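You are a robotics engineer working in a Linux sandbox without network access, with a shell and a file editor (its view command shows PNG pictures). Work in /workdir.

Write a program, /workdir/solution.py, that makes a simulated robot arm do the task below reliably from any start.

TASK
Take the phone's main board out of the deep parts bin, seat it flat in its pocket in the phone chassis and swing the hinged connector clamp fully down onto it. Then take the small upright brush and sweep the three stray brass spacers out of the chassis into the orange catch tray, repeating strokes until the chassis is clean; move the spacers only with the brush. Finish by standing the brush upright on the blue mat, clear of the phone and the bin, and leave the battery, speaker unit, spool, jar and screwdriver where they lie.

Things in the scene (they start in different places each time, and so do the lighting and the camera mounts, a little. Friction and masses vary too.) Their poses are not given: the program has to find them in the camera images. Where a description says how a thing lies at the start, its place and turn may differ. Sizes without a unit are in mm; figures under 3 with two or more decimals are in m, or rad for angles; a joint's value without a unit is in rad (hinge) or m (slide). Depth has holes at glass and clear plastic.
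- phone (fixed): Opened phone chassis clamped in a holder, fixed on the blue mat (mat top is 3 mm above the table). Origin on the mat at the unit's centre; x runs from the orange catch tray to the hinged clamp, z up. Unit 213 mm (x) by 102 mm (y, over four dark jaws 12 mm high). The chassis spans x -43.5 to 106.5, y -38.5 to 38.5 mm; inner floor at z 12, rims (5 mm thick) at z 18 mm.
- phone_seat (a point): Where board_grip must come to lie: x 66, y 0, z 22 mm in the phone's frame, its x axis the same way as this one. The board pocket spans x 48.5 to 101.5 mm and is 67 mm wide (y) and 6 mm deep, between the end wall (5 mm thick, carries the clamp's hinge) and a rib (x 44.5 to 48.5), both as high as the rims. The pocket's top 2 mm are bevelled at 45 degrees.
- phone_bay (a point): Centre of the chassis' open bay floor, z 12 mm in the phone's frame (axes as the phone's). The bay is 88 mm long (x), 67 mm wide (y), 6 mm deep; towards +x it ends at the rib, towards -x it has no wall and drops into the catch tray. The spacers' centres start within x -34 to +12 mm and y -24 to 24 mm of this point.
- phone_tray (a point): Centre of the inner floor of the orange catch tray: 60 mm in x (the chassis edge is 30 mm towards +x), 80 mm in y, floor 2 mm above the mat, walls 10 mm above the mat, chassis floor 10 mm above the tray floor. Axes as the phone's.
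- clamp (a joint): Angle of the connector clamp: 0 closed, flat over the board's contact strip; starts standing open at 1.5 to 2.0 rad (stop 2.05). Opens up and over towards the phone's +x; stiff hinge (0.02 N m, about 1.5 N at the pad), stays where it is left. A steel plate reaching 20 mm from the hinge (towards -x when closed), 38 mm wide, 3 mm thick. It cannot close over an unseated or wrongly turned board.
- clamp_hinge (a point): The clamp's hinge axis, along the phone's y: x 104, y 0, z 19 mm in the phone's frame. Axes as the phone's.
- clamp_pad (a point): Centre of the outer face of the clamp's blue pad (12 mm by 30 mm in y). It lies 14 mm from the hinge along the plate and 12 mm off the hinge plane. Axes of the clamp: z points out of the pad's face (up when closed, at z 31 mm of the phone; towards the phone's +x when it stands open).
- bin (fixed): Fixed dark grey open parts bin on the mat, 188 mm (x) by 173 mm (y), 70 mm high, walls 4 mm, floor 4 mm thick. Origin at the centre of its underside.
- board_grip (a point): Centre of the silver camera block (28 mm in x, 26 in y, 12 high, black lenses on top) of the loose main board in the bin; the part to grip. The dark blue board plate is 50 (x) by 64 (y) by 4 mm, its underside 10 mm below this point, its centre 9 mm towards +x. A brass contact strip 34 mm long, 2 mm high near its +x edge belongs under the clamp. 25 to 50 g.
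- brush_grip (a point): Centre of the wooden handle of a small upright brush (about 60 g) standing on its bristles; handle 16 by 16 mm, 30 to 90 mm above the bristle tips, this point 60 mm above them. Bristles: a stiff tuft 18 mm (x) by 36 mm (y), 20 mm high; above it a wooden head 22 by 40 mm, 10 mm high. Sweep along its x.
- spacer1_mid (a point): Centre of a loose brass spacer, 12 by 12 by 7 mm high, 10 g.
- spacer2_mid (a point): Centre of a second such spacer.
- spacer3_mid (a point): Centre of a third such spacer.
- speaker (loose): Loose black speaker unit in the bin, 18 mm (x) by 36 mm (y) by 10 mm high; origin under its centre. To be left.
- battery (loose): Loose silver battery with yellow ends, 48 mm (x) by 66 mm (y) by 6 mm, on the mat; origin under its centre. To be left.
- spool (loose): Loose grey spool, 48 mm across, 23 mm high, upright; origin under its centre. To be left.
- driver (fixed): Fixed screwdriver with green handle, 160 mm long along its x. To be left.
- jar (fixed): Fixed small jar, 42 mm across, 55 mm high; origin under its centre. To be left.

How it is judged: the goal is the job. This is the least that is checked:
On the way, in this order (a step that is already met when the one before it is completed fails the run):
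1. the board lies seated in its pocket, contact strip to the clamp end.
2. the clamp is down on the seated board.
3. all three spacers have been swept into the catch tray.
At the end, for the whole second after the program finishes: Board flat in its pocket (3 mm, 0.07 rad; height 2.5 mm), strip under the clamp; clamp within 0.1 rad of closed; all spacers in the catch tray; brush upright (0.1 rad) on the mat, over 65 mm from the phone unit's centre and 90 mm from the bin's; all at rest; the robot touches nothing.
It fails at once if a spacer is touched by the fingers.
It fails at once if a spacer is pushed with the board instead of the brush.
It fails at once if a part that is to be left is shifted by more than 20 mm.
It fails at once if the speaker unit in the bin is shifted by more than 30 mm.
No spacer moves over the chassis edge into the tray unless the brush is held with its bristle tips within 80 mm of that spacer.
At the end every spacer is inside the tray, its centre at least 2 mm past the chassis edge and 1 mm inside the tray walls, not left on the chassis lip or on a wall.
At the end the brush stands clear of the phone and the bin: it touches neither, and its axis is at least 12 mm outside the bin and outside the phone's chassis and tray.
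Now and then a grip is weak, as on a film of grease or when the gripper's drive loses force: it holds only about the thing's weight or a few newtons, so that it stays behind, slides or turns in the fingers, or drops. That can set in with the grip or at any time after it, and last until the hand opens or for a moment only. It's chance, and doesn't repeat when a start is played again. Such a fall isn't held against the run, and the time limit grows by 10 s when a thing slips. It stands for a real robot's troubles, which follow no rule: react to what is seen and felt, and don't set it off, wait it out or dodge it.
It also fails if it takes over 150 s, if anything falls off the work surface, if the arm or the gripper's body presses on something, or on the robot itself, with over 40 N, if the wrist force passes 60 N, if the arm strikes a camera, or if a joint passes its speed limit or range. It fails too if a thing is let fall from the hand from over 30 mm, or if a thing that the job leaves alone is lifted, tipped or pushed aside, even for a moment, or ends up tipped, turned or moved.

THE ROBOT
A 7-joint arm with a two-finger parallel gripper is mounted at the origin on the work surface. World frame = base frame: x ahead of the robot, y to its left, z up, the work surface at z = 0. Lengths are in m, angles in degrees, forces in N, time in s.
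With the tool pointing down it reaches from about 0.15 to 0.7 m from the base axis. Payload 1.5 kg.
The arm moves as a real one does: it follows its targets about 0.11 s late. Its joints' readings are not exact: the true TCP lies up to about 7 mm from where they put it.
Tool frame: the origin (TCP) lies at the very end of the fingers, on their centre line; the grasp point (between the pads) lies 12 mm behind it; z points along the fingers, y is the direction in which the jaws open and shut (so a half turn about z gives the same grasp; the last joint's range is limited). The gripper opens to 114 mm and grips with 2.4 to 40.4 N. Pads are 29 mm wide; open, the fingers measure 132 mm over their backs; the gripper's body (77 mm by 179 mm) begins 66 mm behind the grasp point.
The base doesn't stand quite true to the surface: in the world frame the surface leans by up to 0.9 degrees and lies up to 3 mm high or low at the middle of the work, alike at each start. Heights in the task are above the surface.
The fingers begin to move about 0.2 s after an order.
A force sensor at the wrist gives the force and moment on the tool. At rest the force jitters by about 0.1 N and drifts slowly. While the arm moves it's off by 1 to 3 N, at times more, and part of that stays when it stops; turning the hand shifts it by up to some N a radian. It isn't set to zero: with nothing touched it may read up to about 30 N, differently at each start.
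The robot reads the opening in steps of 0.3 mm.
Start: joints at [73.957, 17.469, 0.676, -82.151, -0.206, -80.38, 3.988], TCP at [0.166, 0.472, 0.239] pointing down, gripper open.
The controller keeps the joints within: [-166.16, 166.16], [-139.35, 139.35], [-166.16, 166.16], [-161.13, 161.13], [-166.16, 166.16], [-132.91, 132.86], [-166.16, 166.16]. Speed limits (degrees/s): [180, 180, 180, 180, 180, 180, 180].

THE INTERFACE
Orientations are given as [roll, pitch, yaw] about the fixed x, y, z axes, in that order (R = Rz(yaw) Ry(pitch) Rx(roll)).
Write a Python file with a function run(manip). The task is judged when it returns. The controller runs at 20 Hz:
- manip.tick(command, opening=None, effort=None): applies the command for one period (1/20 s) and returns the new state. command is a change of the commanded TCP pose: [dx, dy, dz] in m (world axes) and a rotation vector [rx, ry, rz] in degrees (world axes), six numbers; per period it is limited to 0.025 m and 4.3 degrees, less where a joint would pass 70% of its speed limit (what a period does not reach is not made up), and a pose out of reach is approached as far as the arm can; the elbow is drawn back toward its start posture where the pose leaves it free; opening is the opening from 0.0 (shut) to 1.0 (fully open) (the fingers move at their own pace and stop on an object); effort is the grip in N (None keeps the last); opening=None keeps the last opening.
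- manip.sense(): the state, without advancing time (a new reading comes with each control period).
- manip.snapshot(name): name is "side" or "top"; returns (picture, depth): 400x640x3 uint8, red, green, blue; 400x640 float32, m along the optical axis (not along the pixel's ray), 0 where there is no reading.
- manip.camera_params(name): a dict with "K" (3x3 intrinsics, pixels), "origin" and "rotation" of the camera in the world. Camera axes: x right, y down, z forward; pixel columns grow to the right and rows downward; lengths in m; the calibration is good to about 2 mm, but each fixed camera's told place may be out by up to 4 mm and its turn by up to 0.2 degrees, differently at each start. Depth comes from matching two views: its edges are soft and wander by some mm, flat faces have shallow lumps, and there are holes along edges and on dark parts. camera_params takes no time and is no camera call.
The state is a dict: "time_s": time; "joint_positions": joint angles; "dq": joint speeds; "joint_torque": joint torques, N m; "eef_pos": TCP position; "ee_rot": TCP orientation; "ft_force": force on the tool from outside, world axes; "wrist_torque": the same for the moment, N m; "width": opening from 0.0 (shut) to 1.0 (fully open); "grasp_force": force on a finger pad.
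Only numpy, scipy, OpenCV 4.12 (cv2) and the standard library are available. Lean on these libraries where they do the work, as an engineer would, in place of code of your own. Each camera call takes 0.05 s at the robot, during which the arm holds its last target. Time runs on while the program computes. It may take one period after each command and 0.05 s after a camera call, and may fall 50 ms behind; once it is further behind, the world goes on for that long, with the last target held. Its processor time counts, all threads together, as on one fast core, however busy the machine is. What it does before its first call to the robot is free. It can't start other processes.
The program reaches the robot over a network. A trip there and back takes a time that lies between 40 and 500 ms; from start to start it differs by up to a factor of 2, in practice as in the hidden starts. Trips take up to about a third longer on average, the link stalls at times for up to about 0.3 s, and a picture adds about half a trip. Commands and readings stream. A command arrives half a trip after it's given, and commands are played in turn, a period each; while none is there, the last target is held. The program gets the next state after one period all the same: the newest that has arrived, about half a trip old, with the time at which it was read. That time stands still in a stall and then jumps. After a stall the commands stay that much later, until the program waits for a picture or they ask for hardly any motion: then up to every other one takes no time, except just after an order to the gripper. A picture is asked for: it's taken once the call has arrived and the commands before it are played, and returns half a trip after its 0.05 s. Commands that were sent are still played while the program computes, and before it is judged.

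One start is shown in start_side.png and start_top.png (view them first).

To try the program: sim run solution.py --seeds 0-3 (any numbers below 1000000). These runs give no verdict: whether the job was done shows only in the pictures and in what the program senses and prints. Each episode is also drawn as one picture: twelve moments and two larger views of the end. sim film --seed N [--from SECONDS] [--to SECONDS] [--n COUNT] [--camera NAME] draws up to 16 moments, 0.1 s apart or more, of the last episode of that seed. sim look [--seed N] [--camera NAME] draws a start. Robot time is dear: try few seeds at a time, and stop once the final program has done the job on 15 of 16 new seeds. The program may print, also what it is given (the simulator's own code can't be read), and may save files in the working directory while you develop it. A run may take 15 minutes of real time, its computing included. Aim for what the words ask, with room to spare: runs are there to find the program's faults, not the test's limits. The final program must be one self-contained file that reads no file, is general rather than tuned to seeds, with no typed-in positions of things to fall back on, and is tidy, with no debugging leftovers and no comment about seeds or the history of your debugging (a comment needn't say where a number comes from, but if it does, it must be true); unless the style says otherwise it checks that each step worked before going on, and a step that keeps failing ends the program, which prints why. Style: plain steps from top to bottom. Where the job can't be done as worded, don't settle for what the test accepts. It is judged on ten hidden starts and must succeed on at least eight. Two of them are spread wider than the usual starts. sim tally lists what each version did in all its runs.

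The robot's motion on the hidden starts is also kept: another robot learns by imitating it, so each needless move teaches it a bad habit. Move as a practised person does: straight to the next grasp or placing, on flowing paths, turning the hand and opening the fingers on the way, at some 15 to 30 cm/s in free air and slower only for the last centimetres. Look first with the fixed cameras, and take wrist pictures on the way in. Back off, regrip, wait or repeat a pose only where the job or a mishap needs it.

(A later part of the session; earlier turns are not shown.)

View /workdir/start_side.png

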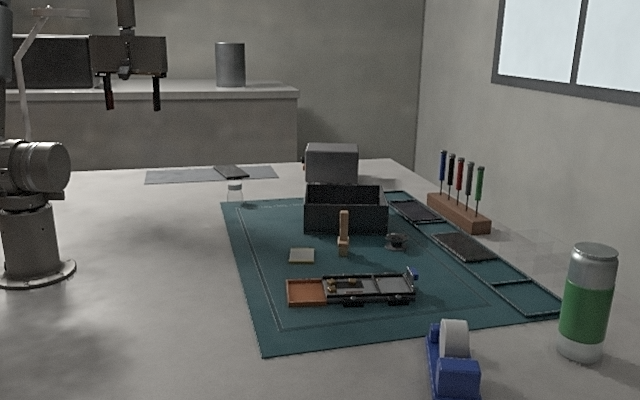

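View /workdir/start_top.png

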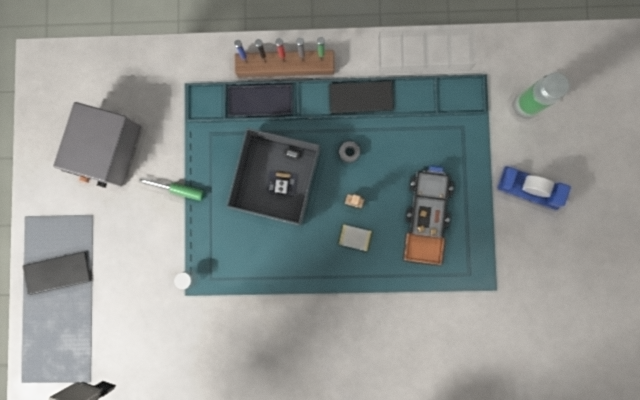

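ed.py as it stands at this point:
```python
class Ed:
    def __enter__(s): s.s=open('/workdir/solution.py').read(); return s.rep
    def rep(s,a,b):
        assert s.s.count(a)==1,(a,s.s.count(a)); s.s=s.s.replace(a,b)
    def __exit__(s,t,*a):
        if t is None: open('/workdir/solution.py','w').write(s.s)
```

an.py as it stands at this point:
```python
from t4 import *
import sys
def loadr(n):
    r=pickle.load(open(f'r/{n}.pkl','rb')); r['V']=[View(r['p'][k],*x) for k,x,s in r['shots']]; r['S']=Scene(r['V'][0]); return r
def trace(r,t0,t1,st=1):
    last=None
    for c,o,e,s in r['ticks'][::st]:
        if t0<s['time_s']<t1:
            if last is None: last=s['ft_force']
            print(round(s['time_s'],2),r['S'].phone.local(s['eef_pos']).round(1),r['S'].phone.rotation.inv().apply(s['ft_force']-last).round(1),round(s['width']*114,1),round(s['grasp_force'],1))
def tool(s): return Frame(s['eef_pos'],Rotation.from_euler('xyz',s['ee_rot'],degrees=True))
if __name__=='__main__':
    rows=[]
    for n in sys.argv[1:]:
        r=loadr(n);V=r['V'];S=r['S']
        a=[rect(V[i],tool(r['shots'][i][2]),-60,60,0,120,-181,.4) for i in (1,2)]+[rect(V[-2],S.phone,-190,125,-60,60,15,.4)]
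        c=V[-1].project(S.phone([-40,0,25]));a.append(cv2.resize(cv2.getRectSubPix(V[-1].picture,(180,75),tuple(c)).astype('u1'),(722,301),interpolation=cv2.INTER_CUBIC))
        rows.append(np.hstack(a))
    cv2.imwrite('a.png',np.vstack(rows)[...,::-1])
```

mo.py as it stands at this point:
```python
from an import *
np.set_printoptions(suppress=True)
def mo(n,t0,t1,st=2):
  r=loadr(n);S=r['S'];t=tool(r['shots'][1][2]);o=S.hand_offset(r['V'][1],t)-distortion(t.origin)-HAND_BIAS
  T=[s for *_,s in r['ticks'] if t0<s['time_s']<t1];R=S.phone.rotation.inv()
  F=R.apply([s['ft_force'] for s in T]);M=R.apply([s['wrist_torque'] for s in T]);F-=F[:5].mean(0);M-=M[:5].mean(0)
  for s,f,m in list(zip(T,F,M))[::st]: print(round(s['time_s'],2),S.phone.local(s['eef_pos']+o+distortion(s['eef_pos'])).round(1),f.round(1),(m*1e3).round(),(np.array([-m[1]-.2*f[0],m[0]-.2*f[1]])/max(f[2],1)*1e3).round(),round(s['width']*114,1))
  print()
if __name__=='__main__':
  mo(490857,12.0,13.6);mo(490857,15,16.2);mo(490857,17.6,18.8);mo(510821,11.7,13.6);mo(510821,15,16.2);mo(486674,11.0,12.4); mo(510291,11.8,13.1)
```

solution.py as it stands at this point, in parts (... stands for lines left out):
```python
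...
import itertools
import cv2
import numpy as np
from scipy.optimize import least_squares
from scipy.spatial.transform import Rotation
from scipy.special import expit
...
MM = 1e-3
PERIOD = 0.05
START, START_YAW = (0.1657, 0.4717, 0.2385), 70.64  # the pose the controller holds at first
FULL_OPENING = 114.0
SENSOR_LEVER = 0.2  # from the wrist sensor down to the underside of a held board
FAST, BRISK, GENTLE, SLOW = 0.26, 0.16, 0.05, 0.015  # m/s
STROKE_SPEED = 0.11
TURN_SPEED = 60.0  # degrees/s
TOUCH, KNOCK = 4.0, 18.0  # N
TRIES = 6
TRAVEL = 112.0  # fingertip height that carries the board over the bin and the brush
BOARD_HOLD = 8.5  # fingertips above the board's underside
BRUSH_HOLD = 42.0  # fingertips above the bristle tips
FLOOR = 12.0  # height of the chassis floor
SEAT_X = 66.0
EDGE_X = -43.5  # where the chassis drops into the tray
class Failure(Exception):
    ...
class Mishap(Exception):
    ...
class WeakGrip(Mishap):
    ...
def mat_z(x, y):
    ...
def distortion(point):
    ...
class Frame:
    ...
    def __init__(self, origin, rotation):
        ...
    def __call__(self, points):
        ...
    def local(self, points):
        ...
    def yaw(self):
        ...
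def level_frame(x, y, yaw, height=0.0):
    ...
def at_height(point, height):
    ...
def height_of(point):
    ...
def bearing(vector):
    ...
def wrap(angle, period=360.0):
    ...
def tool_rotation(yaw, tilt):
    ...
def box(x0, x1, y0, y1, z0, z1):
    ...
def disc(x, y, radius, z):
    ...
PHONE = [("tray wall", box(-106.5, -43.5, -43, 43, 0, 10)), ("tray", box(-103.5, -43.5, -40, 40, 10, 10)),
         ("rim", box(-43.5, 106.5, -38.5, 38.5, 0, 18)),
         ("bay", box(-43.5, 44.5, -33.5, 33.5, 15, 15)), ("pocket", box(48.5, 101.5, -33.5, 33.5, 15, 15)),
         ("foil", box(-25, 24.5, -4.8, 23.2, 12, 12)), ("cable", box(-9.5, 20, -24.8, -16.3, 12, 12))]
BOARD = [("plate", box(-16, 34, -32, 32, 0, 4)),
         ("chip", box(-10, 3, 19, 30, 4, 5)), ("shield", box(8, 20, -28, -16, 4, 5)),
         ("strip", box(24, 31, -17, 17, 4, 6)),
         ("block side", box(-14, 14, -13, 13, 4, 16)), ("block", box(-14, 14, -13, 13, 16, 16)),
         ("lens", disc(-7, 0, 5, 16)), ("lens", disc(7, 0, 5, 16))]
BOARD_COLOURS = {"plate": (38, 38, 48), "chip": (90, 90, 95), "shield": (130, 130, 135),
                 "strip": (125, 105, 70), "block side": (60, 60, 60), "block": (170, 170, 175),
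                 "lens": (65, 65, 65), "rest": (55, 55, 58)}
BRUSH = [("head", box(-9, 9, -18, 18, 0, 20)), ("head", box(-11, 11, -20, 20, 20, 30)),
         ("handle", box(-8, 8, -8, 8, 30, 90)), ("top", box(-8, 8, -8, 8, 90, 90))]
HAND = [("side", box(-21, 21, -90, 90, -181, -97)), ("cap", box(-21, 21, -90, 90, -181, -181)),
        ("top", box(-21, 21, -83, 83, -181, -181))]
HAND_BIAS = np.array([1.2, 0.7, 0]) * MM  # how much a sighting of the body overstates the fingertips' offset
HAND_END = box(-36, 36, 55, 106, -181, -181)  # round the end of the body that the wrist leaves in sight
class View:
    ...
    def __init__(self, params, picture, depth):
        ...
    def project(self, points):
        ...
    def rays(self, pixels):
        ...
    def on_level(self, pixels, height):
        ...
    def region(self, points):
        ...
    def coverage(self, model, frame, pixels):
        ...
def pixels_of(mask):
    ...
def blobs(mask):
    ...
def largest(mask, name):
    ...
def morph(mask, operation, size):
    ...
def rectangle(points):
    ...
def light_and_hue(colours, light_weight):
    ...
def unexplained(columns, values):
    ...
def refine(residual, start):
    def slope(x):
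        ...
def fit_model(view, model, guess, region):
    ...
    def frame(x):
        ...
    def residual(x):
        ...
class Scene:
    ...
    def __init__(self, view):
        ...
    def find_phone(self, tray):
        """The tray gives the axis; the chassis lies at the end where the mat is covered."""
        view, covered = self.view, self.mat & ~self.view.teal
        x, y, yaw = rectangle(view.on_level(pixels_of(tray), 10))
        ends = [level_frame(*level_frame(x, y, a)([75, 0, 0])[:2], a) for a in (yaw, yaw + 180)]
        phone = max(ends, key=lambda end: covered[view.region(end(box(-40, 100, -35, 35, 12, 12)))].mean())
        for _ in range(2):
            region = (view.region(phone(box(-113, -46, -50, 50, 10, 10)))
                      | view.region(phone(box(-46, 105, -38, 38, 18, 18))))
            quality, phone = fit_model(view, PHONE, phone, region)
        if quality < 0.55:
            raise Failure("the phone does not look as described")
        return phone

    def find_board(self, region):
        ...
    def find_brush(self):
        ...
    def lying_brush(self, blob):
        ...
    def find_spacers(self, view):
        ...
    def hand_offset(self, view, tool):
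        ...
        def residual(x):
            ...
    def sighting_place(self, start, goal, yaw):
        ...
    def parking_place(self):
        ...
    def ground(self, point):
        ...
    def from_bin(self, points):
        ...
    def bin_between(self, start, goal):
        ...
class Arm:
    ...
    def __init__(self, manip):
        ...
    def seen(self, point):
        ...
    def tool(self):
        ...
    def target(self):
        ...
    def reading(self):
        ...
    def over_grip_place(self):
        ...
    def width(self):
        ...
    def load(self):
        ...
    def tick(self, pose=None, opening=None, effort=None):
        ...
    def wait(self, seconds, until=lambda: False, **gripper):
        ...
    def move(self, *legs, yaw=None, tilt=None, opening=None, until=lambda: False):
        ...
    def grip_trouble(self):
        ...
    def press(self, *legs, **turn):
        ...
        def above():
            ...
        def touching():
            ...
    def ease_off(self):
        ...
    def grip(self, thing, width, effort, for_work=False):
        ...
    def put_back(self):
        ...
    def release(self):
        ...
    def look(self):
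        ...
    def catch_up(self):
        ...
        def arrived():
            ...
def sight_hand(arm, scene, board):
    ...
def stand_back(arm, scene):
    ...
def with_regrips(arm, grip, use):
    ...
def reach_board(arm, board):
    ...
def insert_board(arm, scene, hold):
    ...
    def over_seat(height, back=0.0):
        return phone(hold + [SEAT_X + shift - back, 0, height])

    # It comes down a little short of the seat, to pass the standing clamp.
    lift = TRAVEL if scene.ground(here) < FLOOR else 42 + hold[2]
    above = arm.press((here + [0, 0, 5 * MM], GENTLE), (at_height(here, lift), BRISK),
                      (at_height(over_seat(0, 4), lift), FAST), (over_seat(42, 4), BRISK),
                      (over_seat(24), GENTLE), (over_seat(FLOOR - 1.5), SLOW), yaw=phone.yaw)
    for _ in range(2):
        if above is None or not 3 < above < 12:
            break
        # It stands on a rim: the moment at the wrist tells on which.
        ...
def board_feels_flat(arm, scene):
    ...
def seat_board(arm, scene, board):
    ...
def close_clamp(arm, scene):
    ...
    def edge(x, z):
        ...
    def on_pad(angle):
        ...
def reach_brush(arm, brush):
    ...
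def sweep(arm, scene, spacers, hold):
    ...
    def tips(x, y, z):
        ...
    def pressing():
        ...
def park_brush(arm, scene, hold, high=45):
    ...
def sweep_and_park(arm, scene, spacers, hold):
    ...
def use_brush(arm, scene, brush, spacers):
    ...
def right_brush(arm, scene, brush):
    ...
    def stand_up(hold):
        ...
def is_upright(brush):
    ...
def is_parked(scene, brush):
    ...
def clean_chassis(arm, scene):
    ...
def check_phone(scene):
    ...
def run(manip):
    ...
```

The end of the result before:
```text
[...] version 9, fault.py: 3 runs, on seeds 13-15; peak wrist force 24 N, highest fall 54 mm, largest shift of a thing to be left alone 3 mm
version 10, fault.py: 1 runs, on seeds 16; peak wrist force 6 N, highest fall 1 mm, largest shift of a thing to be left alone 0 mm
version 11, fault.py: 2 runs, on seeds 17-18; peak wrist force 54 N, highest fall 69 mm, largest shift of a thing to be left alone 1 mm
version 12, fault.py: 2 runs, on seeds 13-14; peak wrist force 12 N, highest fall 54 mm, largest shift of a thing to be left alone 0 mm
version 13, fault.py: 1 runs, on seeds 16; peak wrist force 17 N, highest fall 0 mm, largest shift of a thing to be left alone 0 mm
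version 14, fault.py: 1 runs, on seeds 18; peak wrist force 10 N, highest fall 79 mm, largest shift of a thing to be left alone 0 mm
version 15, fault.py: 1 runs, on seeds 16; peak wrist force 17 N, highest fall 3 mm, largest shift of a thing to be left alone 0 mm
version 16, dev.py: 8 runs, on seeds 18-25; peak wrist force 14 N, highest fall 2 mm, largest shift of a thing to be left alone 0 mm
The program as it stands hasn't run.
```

```bash
cd /workdir && python - <<'E'
from ed import Ed
with Ed() as rep:
    rep('''        for _ in range(2):
            region = (view.region(phone(box(-113, -46, -50, 50, 10, 10)))
                      | view.region(phone(box(-46, 105, -38, 38, 18, 18))))
            quality, phone = fit_model(view, PHONE, phone, region)
''','''        # The whole unit first; then only the tray's walls and the chassis' middle, as the rims' shadows mislead.
        whole = view.region(phone(box(-113, 105, -44, 44, 10, 18)))
        quality, phone = fit_model(view, PHONE, phone, whole)
        for _ in range(2):
            tray, shaded, middle = (view.region(phone(part)) for part in (
                box(-113, -46, -50, 50, 10, 10), box(-100, -46, -39, 39, 10, 10), box(-46, 105, -28, 28, 15, 15)))
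            quality, phone = fit_model(view, PHONE, phone, tray & ~shaded | middle)
''')
E
cat > t11.py <<'E'
from an import *
import glob,solution
np.set_printoptions(suppress=True,linewidth=200)
out=[]
_f=solution.fit_model;Q=[]
def f(*a):
    r=_f(*a);Q.append(r[0]);return r
solution.fit_model=f
for fn in sorted(glob.glob('r_old/*')):
    r=pickle.load(open(fn,'rb'));V=[View(r['p'][k],*x) for k,x,s in r['shots']];Q.clear();S=Scene(V[0]);E=V[-2]
    pad=E.region(S.phone(box(87,93,-10,10,31,31)))
    if np.median(E.blue[pad]/E.red[pad])<1.25: print(fn,np.round(Q,2)); continue
    seat=Frame(S.phone([66,0,12]),S.phone.rotation);q,b=_f(E,BOARD,seat,E.region(seat(box(-17,15,-31,31,4,16))))
    o=np.r_[S.phone.local(b.origin)[:2]-[66,0],wrap(b.yaw-S.phone.yaw)];out.append(o)
    print(fn[6:12],np.round(Q,2),np.round(o,1))
out=np.array(out);print(out.min(0).round(1),out.max(0).round(1),out.std(0).round(2),out.mean(0).round(2),sep='\n')
E
python t11.py; python mo.py
```

```text
r_old/476703.pkl [0.83 0.74 0.71]
479512 [0.8  0.66 0.66] [ 1.1 -1.9 -1.8]
480186 [0.82 0.72 0.7 ] [-0.3 -1.9 -0.4]
484157 [0.85 0.81 0.81] [ 0.9 -1.3  0.5]
484819 [0.86 0.8  0.79] [ 0.6 -2.1  0.4]
486590 [0.85 0.83 0.8 ] [ 1.   0.5 -0.9]
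486674 [0.81 0.69 0.65] [ 1.  -1.5 -0.2]
487598 [0.83 0.76 0.75] [-0.1 -1.8 -0.5]
488370 [0.86 0.82 0.8 ] [ 1.5 -2.3 -0.2]
489208 [0.84 0.78 0.75] [-0.9 -2.1 -0.2]
r_old/490857.pkl [0.83 0.76 0.74]
494396 [0.83 0.73 0.72] [ 1.1 -1.6  0.2]
498602 [0.82 0.74 0.71] [-0.7 -1.7 -0.1]
499069 [0.81 0.75 0.72] [ 0.4 -1.6 -0.7]
501382 [0.84 0.79 0.78] [-0.9 -2.  -0.6]
501590 [0.85 0.77 0.76] [-1.1 -1.9 -0.9]
502479 [0.82 0.76 0.72] [-0.7 -1.9 -0.5]
509898 [0.87 0.81 0.81] [-0.3 -1.1 -0.4]
510291 [0.86 0.79 0.77] [-0.3 -2.  -0.5]
510432 [0.82 0.76 0.73] [-1.2 -2.1 -1.3]
510821 [0.84 0.8  0.76] [-0.2 -1.5 -0.4]
511045 [0.84 0.73 0.7 ] [-0.4 -2.2  0.2]
512822 [0.87 0.84 0.83] [-0.9 -1.6 -0.3]
r_old/515193.pkl [0.85 0.78 0.77]
516427 [0.87 0.84 0.83] [-1.5 -2.3 -1.2]
517568 [0.86 0.79 0.79] [ 0.  -2.1 -0.2]
[-1.5 -2.3 -1.8]
[1.5 0.5 0.5]
[0.87 0.58 0.54]
[-0.09 -1.73 -0.43]
12.02 [64.2 -7.1 38.3] [-0.1  0.2  0.3] [-18.  13.  -7.] [ 10. -67.] 25.8
12.1 [65.1 -7.1 34.6] [ 0.4  0.2 -0.1] [  7. -18.  -2.] [-67. -26.] 25.8
12.22 [65.4 -7.1 30.7] [ 0.1 -0.3 -0. ] [ 4. 17.  7.] [-32.  63.] 25.8
12.3 [65.5 -7.1 28.8] [ 0.1 -0.2 -0.2] [-6. -4. -9.] [-24.  30.] 25.8
12.39 [65.4 -7.1 27.2] [-0.  -0.6  0.2] [7. 7. 0.] [ -3. 125.] 25.8
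12.49 [65.4 -7.  25.7] [ 0.3 -0.5  0.2] [  9. -12.   2.] [-49. 101.] 25.8
12.59 [65.4 -7.  24.3] [ 0.  -0.   2.6] [ 1. 66.  0.] [-29.   1.] 25.8
12.71 [65.4 -7.  24.2] [0.3 0.6 6.2] [-32.  71.  -7.] [-21. -23.] 25.8
12.8 [65.4 -7.  24.1] [-0.5  0.3  9.7] [-135.  247.  -30.] [-16. -20.] 25.8
12.9 [65.7 -7.1 24. ] [-1.4  0.4 12.6] [-278.  395.  -31.] [ -9. -29.] 25.8
13.01 [66.3 -7.2 24. ] [-1.7  0.3 15.1] [-345.  471.  -43.] [ -9. -27.] 25.8
13.09 [66.7 -7.2 23.6] [-1.7  0.1 15. ] [-353.  458.  -28.] [ -7. -25.] 25.8
13.17 [66.7 -7.2 23.6] [-1.6 -0.  15.5] [-367.  470.  -40.] [ -9. -23.] 25.8
13.3 [66.7 -7.2 23.6] [-1.6  0.  15.6] [-380.  474.  -46.] [-10. -25.] 25.8
13.37 [66.7 -7.2 23.6] [-1.7  0.3 15.5] [-354.  457.  -34.] [ -8. -26.] 25.8
13.51 [66.6 -7.2 23.8] [0.6 0.3 9.2] [-132.   -8.    1.] [-13. -22.] 25.8
13.59 [66.5 -7.2 23.8] [1.4 0.4 8.2] [ -89. -101.   11.] [-21. -22.] 25.8

15.05 [67.3 -6.  30.3] [ 0.1 -0.  -0.1] [ 5. -2.  8.] [-23.  14.] 25.8
15.16 [68.  -6.4 28.8] [-0.1 -0.2  0.1] [-13.  17.  -4.] [ 1. 23.] 25.8
15.24 [68.4 -6.4 27.1] [-0.1  0.   0.1] [  2. -10.   1.] [40. -5.] 25.8
15.34 [68.8 -6.3 25.1] [ 0.1  0.4 -0. ] [  4. -21.   7.] [  8. -71.] 25.8
15.41 [69.1 -6.3 24.1] [0.1 0.5 3.4] [ -3.  55. -11.] [-25. -31.] 25.8
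15.52 [69.3 -6.5 23.9] [0.4 1.1 7.6] [ 15.  78. -12.] [-20. -27.] 25.8
15.65 [69.3 -6.4 23.8] [-1.   1.5 11.7] [-87. 362. -36.] [-14. -33.] 25.8
15.74 [70.  -6.8 23.8] [-0.6  1.2 12.5] [-147.  314.  -25.] [-15. -31.] 25.8
15.83 [70.2 -6.9 23.8] [-1.2  1.5 12.9] [-156.  376.  -44.] [-11. -35.] 25.8
15.95 [70.3 -6.9 23.8] [-1.   1.3 13.2] [-147.  368.  -19.] [-12. -31.] 25.8
16.03 [70.3 -6.9 23.8] [-1.2  1.5 13.2] [-145.  381.  -39.] [-11. -33.] 25.8
16.15 [70.3 -7.  23.9] [0.3 1.6 9.3] [-3. 62. -5.] [-14. -34.] 25.8

17.61 [69.4 -4.7 31.2] [-0.2 -0.  -0.1] [ 2. -2.  4.] [41.  9.] 25.8
17.71 [69.8 -4.2 30.7] [ 0.2  0.2 -0. ] [ 0.  2. -7.] [-43. -34.] 25.8
17.81 [69.5 -4.1 28.7] [-0.2 -0.3  0.2] [-12.  13.  13.] [23. 44.] 25.8
17.9 [70.1 -3.8 26.9] [-0.1 -0.2  0.1] [  6. -17. -12.] [39. 54.] 25.8
18.0 [70.5 -3.5 25.1] [-0.4 -0.4 -0.2] [ 7. -3.  5.] [78. 83.] 25.8
18.11 [70.7 -3.3 24. ] [-0.4  0.1  3.1] [-3. 33.  8.] [12. -7.] 25.8
18.2 [70.7 -3.3 23.8] [-0.2  0.6  7.6] [-27.  49.  28.] [ -1. -19.] 25.8
18.32 [70.7 -3.3 23.7] [-1.5 -0.1 11.4] [-196.  288.   14.] [  1. -16.] 25.8
18.41 [70.7 -3.3 23.6] [-2.1 -0.  13.3] [-240.  421.   14.] [ -1. -17.] 25.8
18.49 [70.7 -3.3 23.6] [-2.6  0.1 13.9] [-275.  498.   -5.] [  2. -21.] 25.8
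18.58 [70.7 -3.3 23.6] [-2.7 -0.  14.2] [-266.  506.    1.] [  2. -18.] 25.8
18.71 [70.7 -3.2 23.6] [-2.8 -0.  14.2] [-284.  496.    5.] [  4. -20.] 25.8

11.74 [62.9 -1.4 60.1] [ 0.4 -0.5  0.3] [-8. -5. -0.] [-79.  93.] 25.8
11.87 [63.3 -2.4 47.2] [ 0.2  0.8 -0.6] [13.  2. -2.] [ -42. -152.] 25.8
11.97 [64.1 -3.  40.2] [-0.  -1.   0.3] [-15.   2.   4.] [  7. 176.] 25.8
12.07 [64.8 -3.2 35.9] [ 0.1 -0.9  0.4] [ 7. -8. -2.] [-20. 181.] 25.8
12.17 [65.3 -3.3 32.2] [ 0.6 -0.5 -0.2] [ 1. -3.  1.] [-110.  100.] 25.8
12.22 [65.3 -3.3 30.5] [ 0.2 -0.7 -0.1] [ 14.  -1. -15.] [-31. 161.] 25.8
12.32 [65.4 -3.2 28.6] [ 0.2 -1.   0.4] [ -7. -11.  11.] [-37. 186.] 25.8
12.47 [65.4 -3.1 26.1] [ 0.1 -0.5 -0.1] [16.  4.  1.] [-31. 117.] 25.8
12.55 [65.3 -3.1 24.9] [-0.1 -0.8  0.1] [ 0.  2. 11.] [ 10. 160.] 25.8
12.6 [65.3 -3.1 24.7] [ 0.  -0.5  2.7] [-19.  17. -12.] [-9. 27.] 25.8
12.76 [65.4 -3.1 24.4] [-0.5 -0.   8.7] [-128.  136.    5.] [ -3. -14.] 25.8
12.85 [65.9 -3.3 24.2] [-1.1  0.2 10.6] [-181.  227.  -20.] [  0. -20.] 25.8
12.92 [66.4 -3.3 23.9] [-0.6 -0.1 12.4] [-224.  219.  -24.] [ -8. -17.] 25.8
13.06 [67.7 -3.9 23.5] [-0.   0.3 11.2] [-197.  161.   -6.] [-14. -23.] 25.8
13.15 [67.7 -3.8 23.3] [-0.8  0.3 13.9] [-186.  222.   -2.] [ -5. -18.] 25.8
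13.27 [67.7 -3.9 23.3] [-1.   0.3 14.2] [-181.  229.  -13.] [ -2. -17.] 25.8
13.35 [67.7 -3.8 23.3] [-0.8  0.4 13.8] [-166.  190.  -15.] [ -2. -18.] 25.8
13.43 [67.7 -3.9 23.5] [ 0.3 -0.2  9.7] [-138.   -2.    6.] [ -6. -10.] 25.8
13.5 [67.  -4.  23.5] [ 0.7 -0.   8.4] [ -96. -166.   60.] [  3. -11.] 25.8

15.03 [65.9 -0.  29.5] [ 0.3  0.  -0.3] [ 4. -7.  3.] [-50.  -4.] 25.8
15.12 [66.7  0.6 29.3] [-0.2 -0.1  0.1] [ 3. -2. -5.] [51. 17.] 25.8
15.22 [67.   1.  27.6] [-0.  -0.1  0.2] [-1.  6.  2.] [-6. 22.] 25.8
15.33 [67.4  1.2 25.5] [0.3 0.3 0.3] [ 10. -20.   6.] [-48. -58.] 25.8
15.42 [66.8  0.9 23.4] [0.7 0.5 0.2] [ -8. -16.  -9.] [-121. -103.] 25.8
15.53 [66.2  0.5 21.1] [ 0.2  0.5 -0.1] [  6.  -3. -10.] [-35. -94.] 25.8
15.61 [65.8  0.2 19.5] [-0.   0.3 -0.1] [  4.   0. -24.] [  7. -65.] 25.8
15.68 [65.9  0.2 19.3] [0.1 0.3 3.3] [128.  34.  -1.] [-16.  20.] 25.8
15.8 [65.9  0.2 19.2] [-0.   0.4  5.1] [162.  49.  -9.] [-8. 18.] 25.8
15.89 [65.9  0.2 19.2] [0.  0.3 6.1] [194.  49.   1.] [-10.  21.] 25.8
15.97 [65.9  0.1 19.2] [-0.2  0.4  6.1] [201.  56.  -6.] [-3. 18.] 25.8
16.11 [65.9  0.2 19.2] [-0.   0.5  6. ] [179.  39.  -3.] [-6. 14.] 25.8

11.03 [65.3 -0.7 32.7] [-0.4 -0.2 -0. ] [-7. -2. -8.] [75. 24.] 25.8
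11.13 [65.4 -0.7 30.1] [-0.   0.3 -0.1] [17.  3.  8.] [  4. -40.] 25.8
11.22 [65.4 -0.8 28.4] [0.5 0.1 0.4] [  0.  -1. -11.] [-105.  -15.] 25.8
11.32 [65.4 -0.8 27. ] [-0.4  0.1  0.2] [-12.   3.  -8.] [ 70. -32.] 25.8
11.38 [65.4 -0.8 26. ] [0.5 0.2 0.5] [ 2. 19.  5.] [-128.  -39.] 25.8
11.53 [65.3 -0.8 23.7] [ 0.2 -0.1  0.5] [15. 28. -5.] [-68.  41.] 25.8
11.61 [65.3 -0.8 22.8] [-0.2  0.5  2.6] [35. -4.  5.] [ 14. -25.] 25.8
11.72 [65.1 -0.9 22.5] [-0.4  0.7  6. ] [ 28. -46.  17.] [ 21. -17.] 25.8
11.83 [65.3 -0.9 21.8] [-1.3  0.7  7.6] [71. 31. 18.] [29. -8.] 25.8
11.93 [65.  -0.9 21. ] [-1.2  1.1  7.6] [155.  62.  12.] [ 24. -10.] 25.8
12.03 [65.  -1.  20.6] [-1.7  0.8  7.8] [170.  76.  -1.] [35.  1.] 25.8
12.13 [65.1 -1.  20.4] [-1.7  0.7  8.2] [177.  61. -19.] [34.  3.] 25.8
12.22 [65.  -1.  20.4] [-1.6  1.1  8.8] [193. 112. -20.] [24. -2.] 25.8
12.32 [65.  -1.  20.4] [-0.7  0.6  8.7] [133. -64.  -1.] [24.  0.] 25.8

11.85 [65.8 -1.3 23.1] [ 0.1 -0.1 -0. ] [-24.  -0.   9.] [-16.   0.] 25.8
11.98 [65.6 -1.3 20.9] [-0.1 -0.1 -0. ] [ 1. -6. -6.] [18. 23.] 25.8
12.04 [65.5 -1.3 20. ] [0.  0.3 0.1] [11.  9. -1.] [-12. -58.] 25.8
12.23 [65.6 -1.3 19.7] [0.  0.1 5.3] [-37.  27. -26.] [ -7. -10.] 25.8
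12.34 [65.6 -1.3 19.7] [-0.5  0.   7.6] [-33.  93. -31.] [ 0. -5.] 25.8
12.42 [65.5 -1.3 19.7] [-0.8  0.1  9. ] [ -6. 157. -42.] [-0. -3.] 25.8
12.52 [65.5 -1.3 19.6] [-1.1  0.1 10.6] [ 18. 258. -58.] [-4. -1.] 25.8
12.62 [65.5 -1.3 19.6] [-1.7  0.2 12.5] [ 35. 344. -51.] [-1.  0.] 25.8
12.67 [65.5 -1.3 19.6] [-2.1  0.4 13.2] [ 59. 376. -62.] [ 3. -1.] 25.8
12.81 [65.5 -1.3 19.6] [-2.   0.2 14. ] [ 74. 425. -29.] [-2.  2.] 25.8
12.93 [65.6 -1.3 19.6] [-2.3  0.2 13.8] [ 60. 421. -47.] [2. 1.] 25.8
13.04 [65.6 -1.3 19.6] [-1.5  0.1 10.5] [  5. 252. -44.] [ 5. -2.] 25.8
```

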